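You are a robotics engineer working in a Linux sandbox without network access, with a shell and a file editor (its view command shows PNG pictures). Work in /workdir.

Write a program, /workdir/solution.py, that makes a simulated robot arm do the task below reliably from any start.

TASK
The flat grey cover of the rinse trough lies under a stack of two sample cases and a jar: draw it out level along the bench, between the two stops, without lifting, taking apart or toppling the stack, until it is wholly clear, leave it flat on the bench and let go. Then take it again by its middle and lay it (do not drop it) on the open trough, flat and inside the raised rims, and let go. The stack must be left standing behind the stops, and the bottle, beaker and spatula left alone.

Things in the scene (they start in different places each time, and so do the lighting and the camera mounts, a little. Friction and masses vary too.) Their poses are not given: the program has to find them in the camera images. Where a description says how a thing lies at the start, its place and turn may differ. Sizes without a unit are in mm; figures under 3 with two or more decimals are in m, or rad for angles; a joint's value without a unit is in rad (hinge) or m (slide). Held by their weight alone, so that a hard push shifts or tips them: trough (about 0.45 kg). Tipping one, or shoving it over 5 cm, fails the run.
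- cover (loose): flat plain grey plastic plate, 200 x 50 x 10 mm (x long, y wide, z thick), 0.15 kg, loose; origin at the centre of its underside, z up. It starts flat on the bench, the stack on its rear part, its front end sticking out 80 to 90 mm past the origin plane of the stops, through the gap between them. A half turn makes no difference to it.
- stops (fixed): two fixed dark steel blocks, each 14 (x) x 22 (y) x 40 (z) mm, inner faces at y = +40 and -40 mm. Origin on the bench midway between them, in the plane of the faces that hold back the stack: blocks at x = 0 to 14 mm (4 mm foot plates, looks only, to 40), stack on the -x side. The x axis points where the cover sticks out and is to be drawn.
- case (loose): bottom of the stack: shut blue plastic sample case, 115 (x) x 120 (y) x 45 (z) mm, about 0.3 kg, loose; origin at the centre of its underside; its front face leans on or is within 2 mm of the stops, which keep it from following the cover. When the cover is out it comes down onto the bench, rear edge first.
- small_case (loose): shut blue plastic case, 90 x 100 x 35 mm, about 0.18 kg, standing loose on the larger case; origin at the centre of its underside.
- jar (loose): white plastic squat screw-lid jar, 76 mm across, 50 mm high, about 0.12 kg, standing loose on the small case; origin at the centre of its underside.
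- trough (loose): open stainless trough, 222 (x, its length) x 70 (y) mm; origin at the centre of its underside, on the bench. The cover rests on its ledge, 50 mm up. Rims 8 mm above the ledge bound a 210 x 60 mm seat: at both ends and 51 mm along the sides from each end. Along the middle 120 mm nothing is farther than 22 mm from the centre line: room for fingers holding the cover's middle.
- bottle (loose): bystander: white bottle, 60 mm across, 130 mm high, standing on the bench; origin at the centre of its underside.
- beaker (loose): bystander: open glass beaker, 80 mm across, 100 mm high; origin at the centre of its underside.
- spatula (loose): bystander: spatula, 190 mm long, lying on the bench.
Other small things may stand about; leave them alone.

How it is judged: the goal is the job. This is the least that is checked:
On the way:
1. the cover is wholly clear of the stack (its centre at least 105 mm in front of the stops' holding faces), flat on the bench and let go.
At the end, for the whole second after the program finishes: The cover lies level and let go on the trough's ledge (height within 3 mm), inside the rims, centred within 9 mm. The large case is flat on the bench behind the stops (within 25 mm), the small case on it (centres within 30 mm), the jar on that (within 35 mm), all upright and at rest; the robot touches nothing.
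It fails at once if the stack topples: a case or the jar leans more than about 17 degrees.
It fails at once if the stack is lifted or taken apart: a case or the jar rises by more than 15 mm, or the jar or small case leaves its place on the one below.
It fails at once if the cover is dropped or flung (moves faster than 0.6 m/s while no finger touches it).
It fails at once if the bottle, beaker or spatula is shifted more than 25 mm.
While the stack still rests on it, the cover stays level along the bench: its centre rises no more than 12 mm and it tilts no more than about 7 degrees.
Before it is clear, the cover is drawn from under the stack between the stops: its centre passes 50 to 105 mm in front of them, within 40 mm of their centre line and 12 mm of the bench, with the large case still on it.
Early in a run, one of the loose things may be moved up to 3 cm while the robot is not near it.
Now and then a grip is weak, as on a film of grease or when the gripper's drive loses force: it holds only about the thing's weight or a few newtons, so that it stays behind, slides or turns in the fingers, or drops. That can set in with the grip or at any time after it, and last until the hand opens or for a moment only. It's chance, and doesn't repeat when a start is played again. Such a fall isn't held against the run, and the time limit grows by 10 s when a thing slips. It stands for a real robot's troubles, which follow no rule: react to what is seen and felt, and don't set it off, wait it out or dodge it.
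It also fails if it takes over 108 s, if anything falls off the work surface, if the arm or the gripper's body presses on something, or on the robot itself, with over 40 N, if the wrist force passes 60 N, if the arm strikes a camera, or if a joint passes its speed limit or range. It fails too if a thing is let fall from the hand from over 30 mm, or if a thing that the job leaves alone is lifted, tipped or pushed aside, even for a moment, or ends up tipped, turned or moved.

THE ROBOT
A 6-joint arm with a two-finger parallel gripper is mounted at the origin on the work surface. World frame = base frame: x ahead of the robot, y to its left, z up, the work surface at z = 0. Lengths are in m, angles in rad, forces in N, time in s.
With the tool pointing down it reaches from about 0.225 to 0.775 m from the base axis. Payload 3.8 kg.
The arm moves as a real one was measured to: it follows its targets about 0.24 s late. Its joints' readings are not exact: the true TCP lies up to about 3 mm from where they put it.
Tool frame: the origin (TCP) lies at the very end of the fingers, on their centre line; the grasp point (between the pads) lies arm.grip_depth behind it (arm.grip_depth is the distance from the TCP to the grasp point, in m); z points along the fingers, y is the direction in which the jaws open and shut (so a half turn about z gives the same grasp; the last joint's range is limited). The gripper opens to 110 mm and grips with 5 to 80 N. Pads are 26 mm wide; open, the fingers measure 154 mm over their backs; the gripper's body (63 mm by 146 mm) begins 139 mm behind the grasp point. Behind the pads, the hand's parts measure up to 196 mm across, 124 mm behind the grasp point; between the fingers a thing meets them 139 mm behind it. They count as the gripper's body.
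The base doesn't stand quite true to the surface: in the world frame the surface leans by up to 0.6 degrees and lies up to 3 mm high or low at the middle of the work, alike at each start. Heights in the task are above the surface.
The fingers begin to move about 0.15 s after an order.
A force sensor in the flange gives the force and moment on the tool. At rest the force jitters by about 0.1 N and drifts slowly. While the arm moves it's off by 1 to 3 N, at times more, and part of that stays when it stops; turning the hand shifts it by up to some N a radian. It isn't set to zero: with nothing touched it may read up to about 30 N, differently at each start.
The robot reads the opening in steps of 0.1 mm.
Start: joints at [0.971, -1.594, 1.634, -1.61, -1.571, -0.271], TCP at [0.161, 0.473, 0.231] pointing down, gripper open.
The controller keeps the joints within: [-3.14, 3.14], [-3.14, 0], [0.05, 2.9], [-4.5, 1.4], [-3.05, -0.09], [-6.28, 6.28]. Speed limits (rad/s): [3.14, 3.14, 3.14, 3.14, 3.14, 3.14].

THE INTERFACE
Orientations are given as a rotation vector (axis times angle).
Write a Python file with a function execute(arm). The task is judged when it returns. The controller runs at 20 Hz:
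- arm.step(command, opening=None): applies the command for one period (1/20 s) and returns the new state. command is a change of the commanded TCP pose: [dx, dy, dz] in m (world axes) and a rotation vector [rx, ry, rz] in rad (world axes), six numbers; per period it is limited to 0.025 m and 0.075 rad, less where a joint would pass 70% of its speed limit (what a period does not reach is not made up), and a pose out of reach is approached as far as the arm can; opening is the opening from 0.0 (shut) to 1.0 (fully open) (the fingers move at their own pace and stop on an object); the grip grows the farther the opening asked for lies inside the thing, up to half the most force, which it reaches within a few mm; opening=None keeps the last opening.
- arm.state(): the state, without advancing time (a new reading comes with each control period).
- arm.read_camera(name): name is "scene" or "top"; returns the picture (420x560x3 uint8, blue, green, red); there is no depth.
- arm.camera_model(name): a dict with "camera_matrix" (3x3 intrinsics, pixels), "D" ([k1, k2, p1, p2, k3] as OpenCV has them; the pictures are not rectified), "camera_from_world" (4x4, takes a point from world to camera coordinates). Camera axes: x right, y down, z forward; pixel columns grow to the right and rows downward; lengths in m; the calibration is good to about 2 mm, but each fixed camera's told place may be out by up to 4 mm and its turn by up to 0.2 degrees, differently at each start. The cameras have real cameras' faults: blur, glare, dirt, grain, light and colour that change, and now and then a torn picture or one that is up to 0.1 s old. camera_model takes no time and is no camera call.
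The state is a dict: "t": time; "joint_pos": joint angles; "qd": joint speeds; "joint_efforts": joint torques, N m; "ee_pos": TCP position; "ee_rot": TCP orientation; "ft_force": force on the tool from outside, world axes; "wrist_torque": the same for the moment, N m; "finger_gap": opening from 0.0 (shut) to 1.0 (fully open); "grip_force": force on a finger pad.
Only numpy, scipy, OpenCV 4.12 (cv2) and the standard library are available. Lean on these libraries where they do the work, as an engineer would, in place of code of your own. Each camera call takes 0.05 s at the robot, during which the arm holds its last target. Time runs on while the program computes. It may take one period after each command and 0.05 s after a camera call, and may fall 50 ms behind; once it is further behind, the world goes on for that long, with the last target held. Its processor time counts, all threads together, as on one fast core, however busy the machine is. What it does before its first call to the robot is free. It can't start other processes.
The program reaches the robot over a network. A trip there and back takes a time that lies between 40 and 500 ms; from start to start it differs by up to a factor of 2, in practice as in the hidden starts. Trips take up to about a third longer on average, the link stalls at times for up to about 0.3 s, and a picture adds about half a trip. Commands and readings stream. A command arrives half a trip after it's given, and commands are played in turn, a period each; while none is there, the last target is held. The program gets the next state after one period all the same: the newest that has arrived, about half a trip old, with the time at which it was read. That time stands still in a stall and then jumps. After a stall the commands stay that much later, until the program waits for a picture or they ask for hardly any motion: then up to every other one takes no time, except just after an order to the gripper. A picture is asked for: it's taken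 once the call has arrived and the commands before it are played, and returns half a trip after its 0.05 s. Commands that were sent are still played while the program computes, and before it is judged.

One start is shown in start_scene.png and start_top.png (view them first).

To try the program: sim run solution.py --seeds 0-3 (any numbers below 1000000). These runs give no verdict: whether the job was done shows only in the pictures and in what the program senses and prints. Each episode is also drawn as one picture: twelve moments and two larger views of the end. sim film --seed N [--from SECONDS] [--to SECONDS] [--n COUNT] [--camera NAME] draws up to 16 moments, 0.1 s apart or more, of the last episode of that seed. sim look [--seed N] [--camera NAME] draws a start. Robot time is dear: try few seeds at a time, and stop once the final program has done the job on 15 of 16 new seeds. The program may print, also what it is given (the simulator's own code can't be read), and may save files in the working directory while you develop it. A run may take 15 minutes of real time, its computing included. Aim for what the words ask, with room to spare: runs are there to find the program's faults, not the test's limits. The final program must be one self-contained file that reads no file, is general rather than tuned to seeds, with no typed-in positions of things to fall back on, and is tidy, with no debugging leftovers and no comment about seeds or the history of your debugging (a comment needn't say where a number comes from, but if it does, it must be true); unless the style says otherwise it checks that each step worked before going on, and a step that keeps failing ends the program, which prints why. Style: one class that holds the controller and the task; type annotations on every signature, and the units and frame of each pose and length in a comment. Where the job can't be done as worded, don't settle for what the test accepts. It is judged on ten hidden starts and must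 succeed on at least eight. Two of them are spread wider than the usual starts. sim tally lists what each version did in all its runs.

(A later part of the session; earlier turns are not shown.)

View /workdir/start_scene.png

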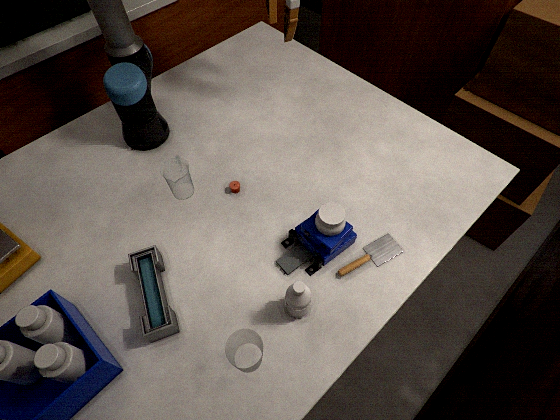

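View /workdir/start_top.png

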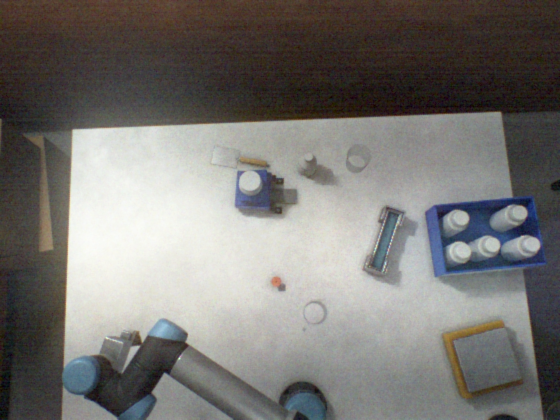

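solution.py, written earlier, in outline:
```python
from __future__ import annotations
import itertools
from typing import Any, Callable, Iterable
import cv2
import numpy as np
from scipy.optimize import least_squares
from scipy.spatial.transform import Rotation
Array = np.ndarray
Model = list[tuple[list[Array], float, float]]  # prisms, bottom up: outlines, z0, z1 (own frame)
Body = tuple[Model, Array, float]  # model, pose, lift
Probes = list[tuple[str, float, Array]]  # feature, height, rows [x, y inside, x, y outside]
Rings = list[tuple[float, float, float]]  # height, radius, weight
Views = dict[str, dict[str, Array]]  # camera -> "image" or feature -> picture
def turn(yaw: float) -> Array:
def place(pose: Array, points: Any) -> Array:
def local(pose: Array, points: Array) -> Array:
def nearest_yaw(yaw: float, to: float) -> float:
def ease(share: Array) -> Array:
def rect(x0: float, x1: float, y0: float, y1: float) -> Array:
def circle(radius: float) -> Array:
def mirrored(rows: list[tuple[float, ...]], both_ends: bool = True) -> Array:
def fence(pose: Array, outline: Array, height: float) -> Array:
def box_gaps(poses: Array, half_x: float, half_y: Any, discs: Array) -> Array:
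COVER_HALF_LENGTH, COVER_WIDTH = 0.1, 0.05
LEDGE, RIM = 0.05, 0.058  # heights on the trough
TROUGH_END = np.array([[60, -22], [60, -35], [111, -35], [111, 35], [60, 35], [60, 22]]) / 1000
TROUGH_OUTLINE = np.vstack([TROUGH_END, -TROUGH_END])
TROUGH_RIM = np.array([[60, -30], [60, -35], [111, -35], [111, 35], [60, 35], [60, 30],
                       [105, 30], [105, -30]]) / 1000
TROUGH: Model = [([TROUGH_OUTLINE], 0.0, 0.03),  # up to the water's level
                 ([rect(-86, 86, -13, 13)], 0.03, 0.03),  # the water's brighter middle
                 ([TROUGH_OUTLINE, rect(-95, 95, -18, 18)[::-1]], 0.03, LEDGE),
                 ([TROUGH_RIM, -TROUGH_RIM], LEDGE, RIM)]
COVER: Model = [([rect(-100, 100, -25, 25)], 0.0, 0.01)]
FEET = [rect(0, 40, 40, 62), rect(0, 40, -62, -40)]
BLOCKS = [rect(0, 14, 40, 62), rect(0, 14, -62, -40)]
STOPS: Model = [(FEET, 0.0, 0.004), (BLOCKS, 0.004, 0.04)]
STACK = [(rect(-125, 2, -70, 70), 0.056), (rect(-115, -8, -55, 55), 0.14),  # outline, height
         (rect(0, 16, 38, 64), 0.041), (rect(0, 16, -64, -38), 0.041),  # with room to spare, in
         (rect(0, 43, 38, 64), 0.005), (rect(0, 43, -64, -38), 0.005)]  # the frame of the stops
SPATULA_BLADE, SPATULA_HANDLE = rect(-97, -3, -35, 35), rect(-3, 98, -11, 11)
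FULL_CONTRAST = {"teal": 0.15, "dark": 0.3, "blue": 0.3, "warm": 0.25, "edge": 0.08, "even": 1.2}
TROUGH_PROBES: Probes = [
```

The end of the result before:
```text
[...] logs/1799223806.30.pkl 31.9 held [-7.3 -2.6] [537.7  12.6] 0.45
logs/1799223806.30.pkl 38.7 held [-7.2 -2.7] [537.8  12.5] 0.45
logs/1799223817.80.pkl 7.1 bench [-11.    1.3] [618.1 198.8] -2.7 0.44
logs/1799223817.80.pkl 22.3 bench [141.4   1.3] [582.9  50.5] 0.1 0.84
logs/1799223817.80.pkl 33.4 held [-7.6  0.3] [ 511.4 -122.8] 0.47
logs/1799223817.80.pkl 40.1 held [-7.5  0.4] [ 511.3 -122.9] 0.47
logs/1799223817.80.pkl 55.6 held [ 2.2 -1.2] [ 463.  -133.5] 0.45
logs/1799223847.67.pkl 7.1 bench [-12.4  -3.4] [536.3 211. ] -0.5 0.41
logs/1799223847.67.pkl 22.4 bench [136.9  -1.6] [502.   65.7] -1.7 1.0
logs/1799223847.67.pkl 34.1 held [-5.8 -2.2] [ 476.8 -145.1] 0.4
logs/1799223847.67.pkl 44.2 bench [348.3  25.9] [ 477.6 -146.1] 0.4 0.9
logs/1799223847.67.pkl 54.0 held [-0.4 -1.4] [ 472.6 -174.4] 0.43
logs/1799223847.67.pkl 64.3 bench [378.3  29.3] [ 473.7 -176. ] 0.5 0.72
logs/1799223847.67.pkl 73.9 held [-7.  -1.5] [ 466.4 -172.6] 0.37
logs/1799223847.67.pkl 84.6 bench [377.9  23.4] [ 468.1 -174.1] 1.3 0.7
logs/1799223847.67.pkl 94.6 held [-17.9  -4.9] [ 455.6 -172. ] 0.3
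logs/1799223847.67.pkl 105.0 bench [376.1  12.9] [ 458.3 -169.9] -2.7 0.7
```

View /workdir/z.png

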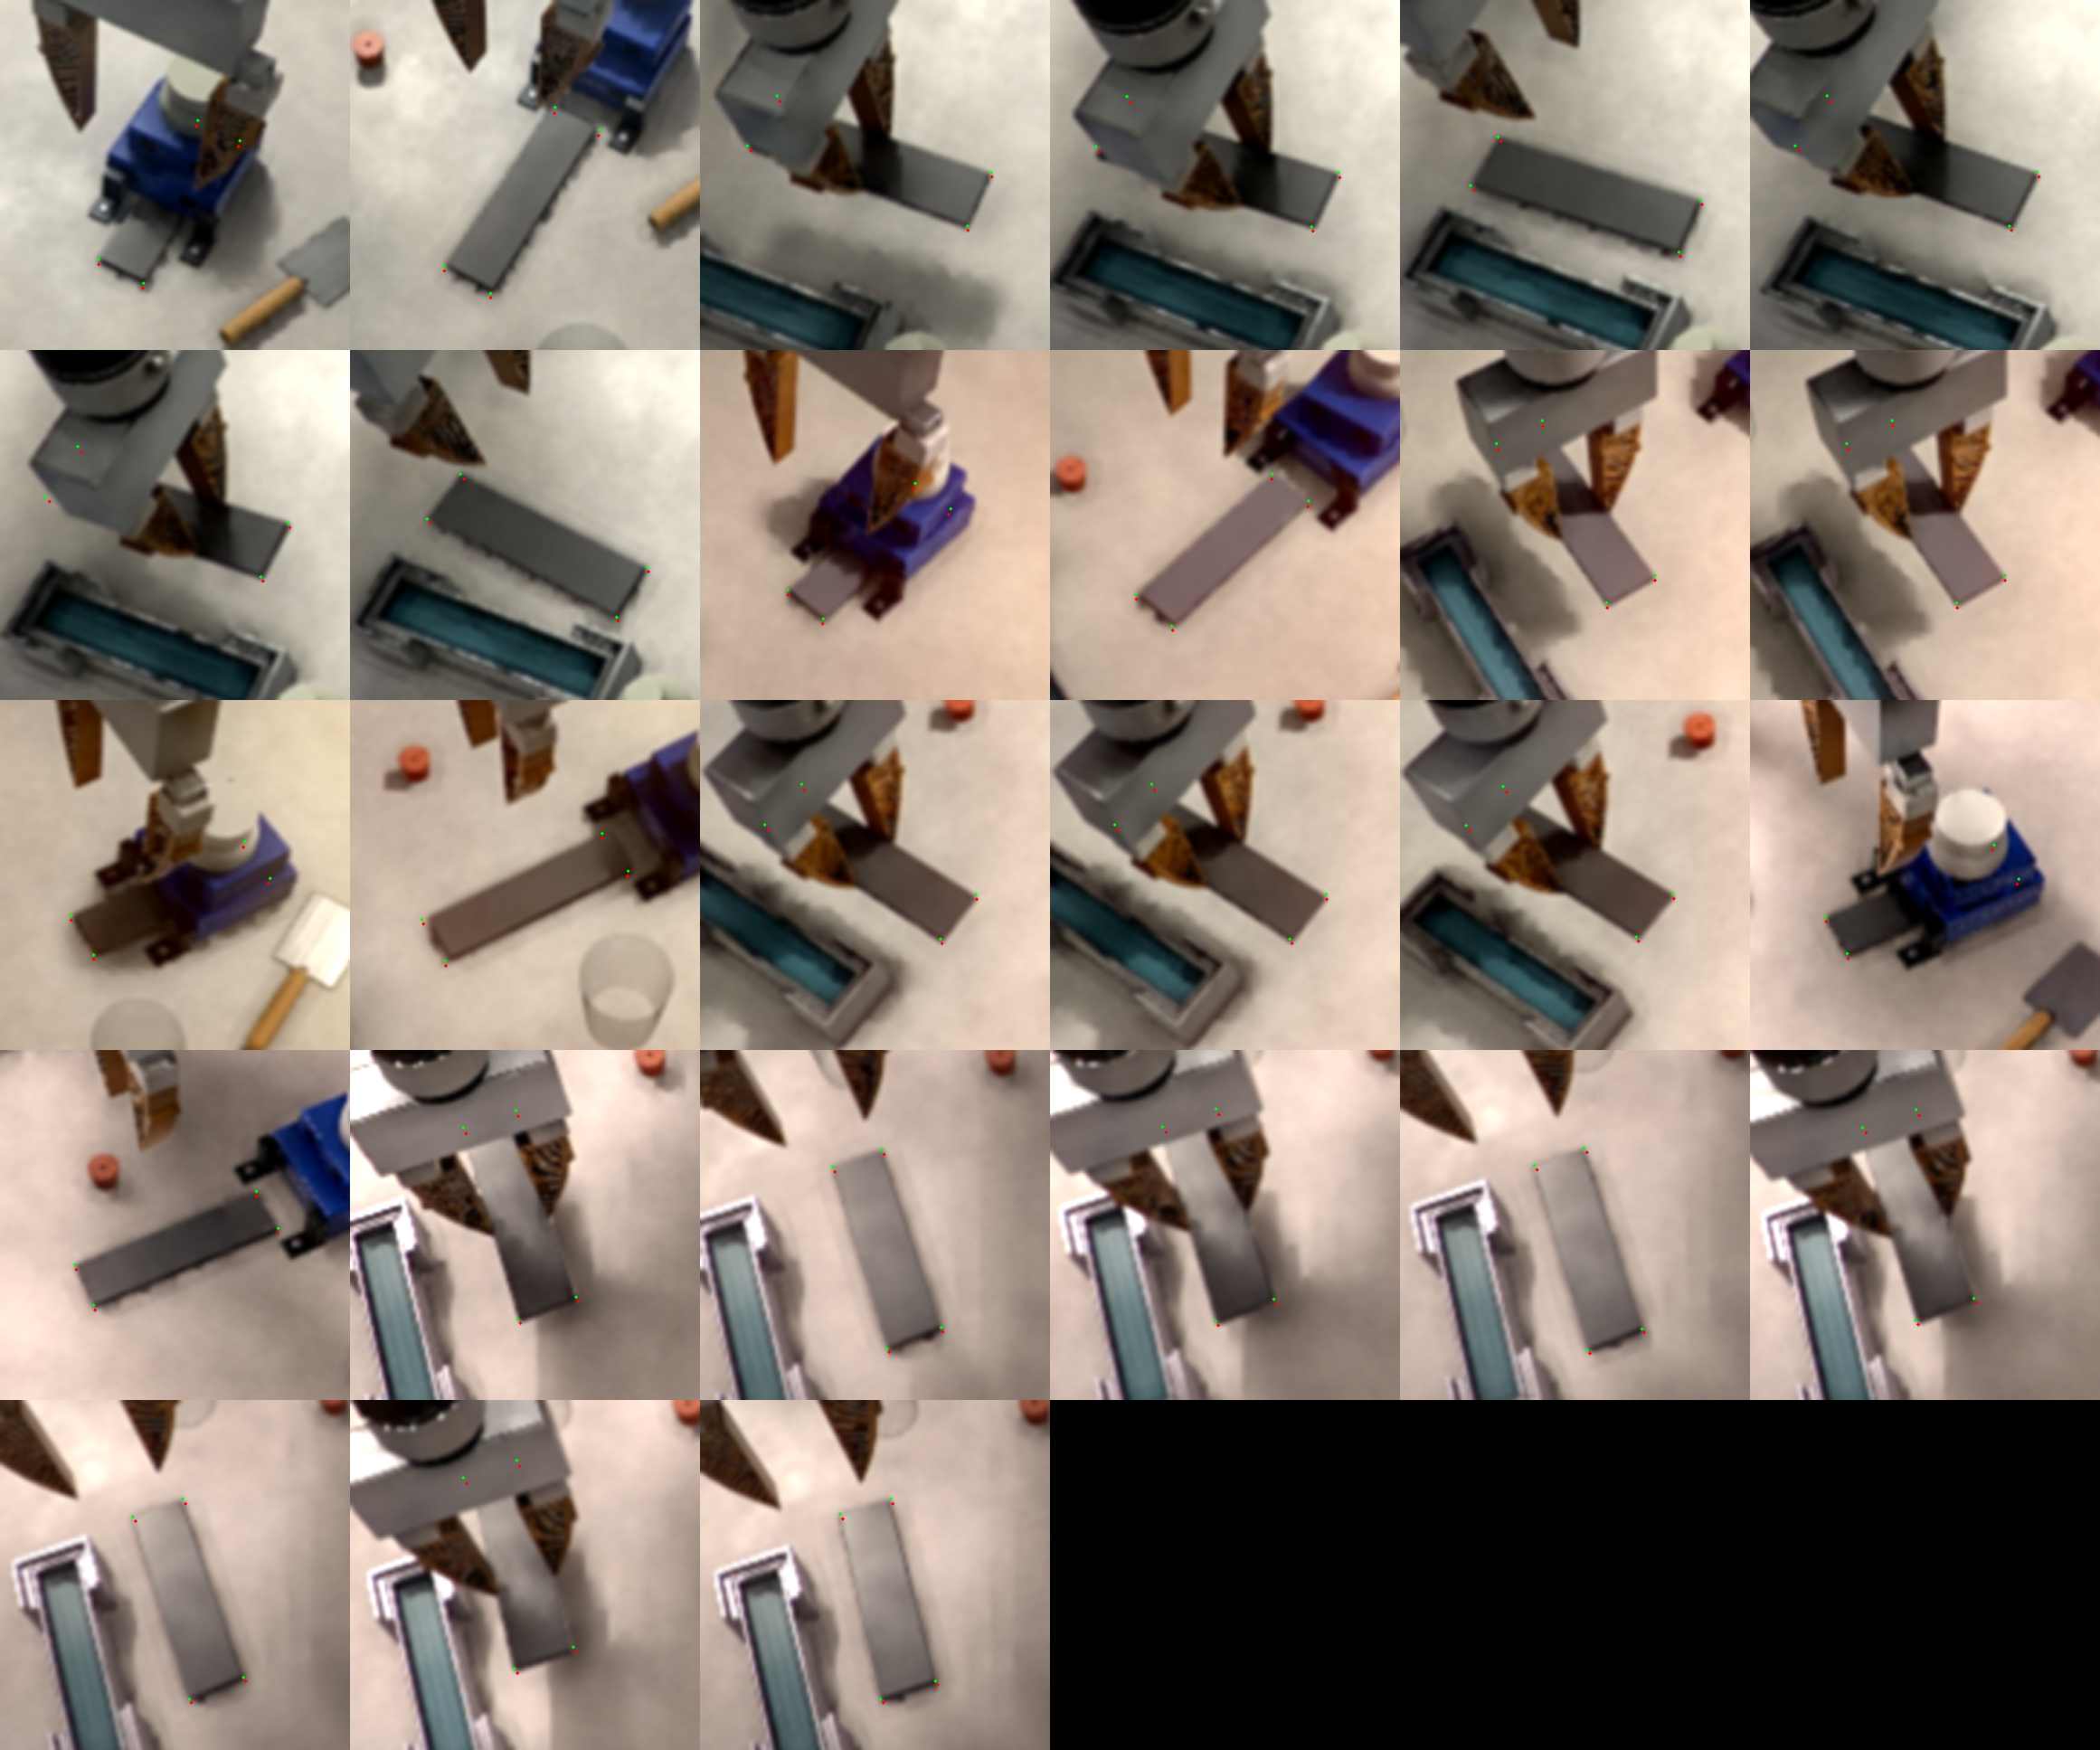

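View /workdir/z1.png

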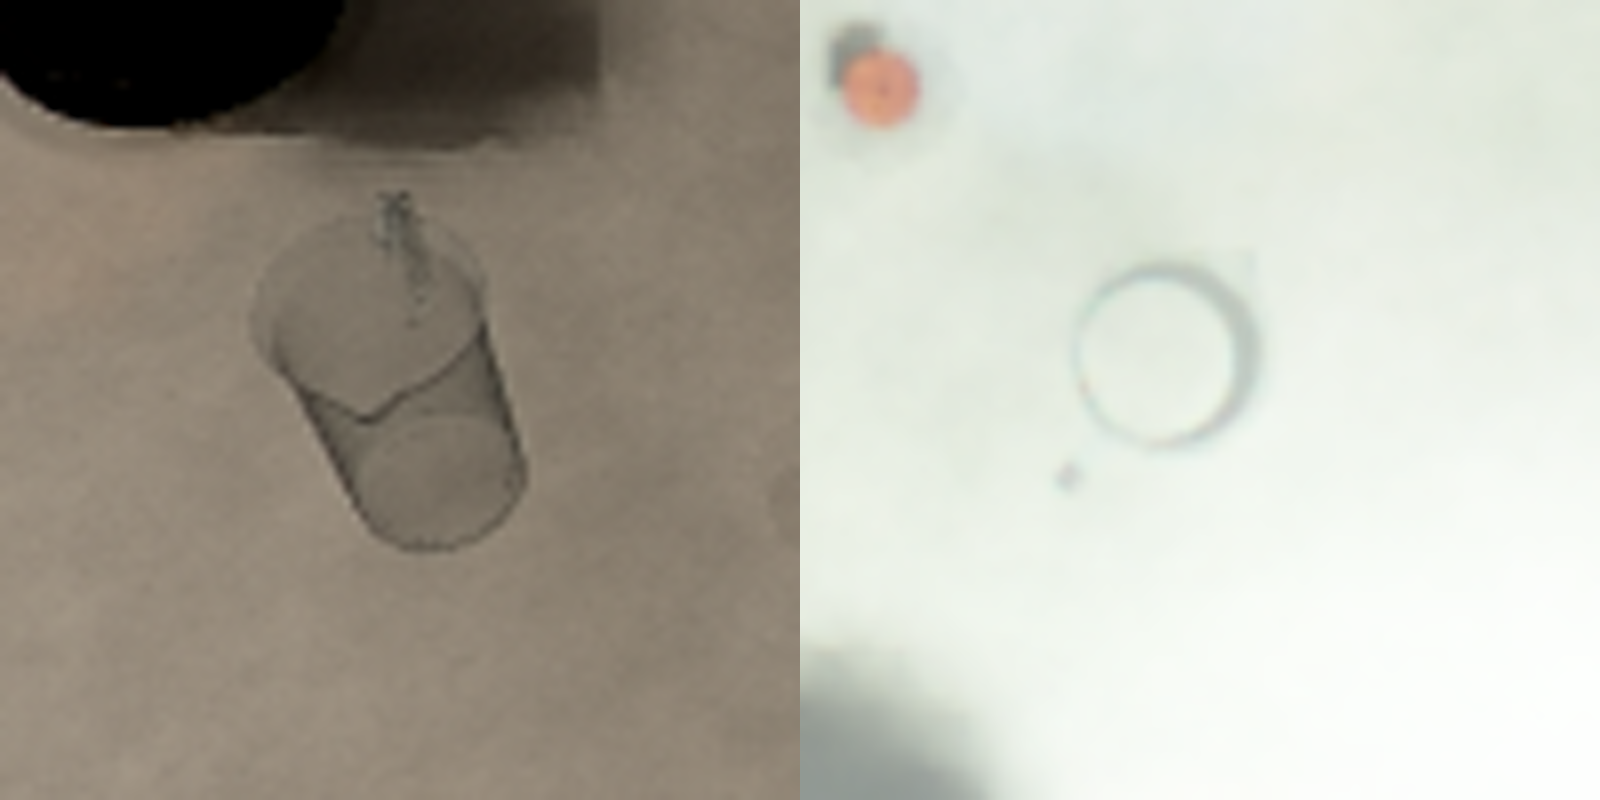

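```bash
cd /workdir; cat > lev.py <<'E'
import pickle,numpy as np
from solution import turn
np.set_printoptions(suppress=True,linewidth=200,precision=3)
for f,t,n in(('1799223817.80',37.9,'y-9'),('1799223817.80',45.9,'x-9'),('1799223817.80',62.5,'ok'),('1799223806.30',36.3,'y+8'),('1799223806.30',44.1,'x+9'),('1799223623.25',44.5,'ok'),('1799223623.25',83.6,'ok'),('1799223847.67',29,'bench'),('1799223623.25',15,'bench')):
    L=pickle.load(open(f'logs/{f}.pkl','rb'))['log']; i=np.argmin([abs(l[2]['t']-t) for l in L])
    W=np.array([np.r_[l[2]['ft_force'],l[2]['wrist_torque'],l[2]['ee_pos'][2]] for l in L[i-70:i+8]]); z=W[:,6]
    k=np.flatnonzero(abs(np.diff(z))>.0005); k=k[k<62]; a=(k[-1]+3) if len(k) else 0
    W=W[:,:6]-W[a:a+5,:6].mean(0); R=turn(L[i][0][3])
    def lever(w,Lz=.32): return np.array([-(w[4]+Lz*w[0]),w[3]-Lz*w[1]])/w[2]@R*1e3
    soft=W[a:69][(W[a:69,2]>1.2)&(W[a:69,2]<4)]; hard=W[66:][W[66:,2]>5]
    print(n,len(soft),lever(soft.mean(0)) if len(soft) else '',len(hard),lever(hard.mean(0)),hard.mean(0))
E
python3 lev.py
```

```text
y-9 2 [ -8.334 -75.957] 8 [ -1.15  -36.232] [-2.187  1.153 12.932  0.827  0.8    0.023]
x-9 24 [-102.532    1.143] 9 [-14.641  -6.975] [-2.676  1.541 12.354  0.621  0.702  0.043]
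ok 18 [ 76.352 -32.656] 8 [ 19.088 -14.655] [-2.534  1.865 14.331  0.734  1.127  0.013]
y+8 0  6 [ 4.522 22.047] [-2.527  0.789 11.291  0.49   0.718  0.025]
x+9 16 [ 85.129 -16.248] 8 [ 16.474 -17.803] [-2.131  0.967 10.173  0.103  0.546 -0.018]
ok 2 [-71.253  -3.237] 8 [-17.358  -3.588] [-1.938  0.85  10.892  0.386  0.465  0.008]
ok 1 [-10.803  37.954] 7 [  0.137 -12.24 ] [-1.936  1.311 10.737  0.538  0.675 -0.013]
bench 2 [-55.042  33.601] 8 [ 5.969 20.569] [-3.789  0.534 10.097  0.054  1.03  -0.018]
bench 2 [50.843 27.743] 8 [9.187 8.85 ] [-3.636  0.031  9.294 -0.052  1.062  0.004]
```

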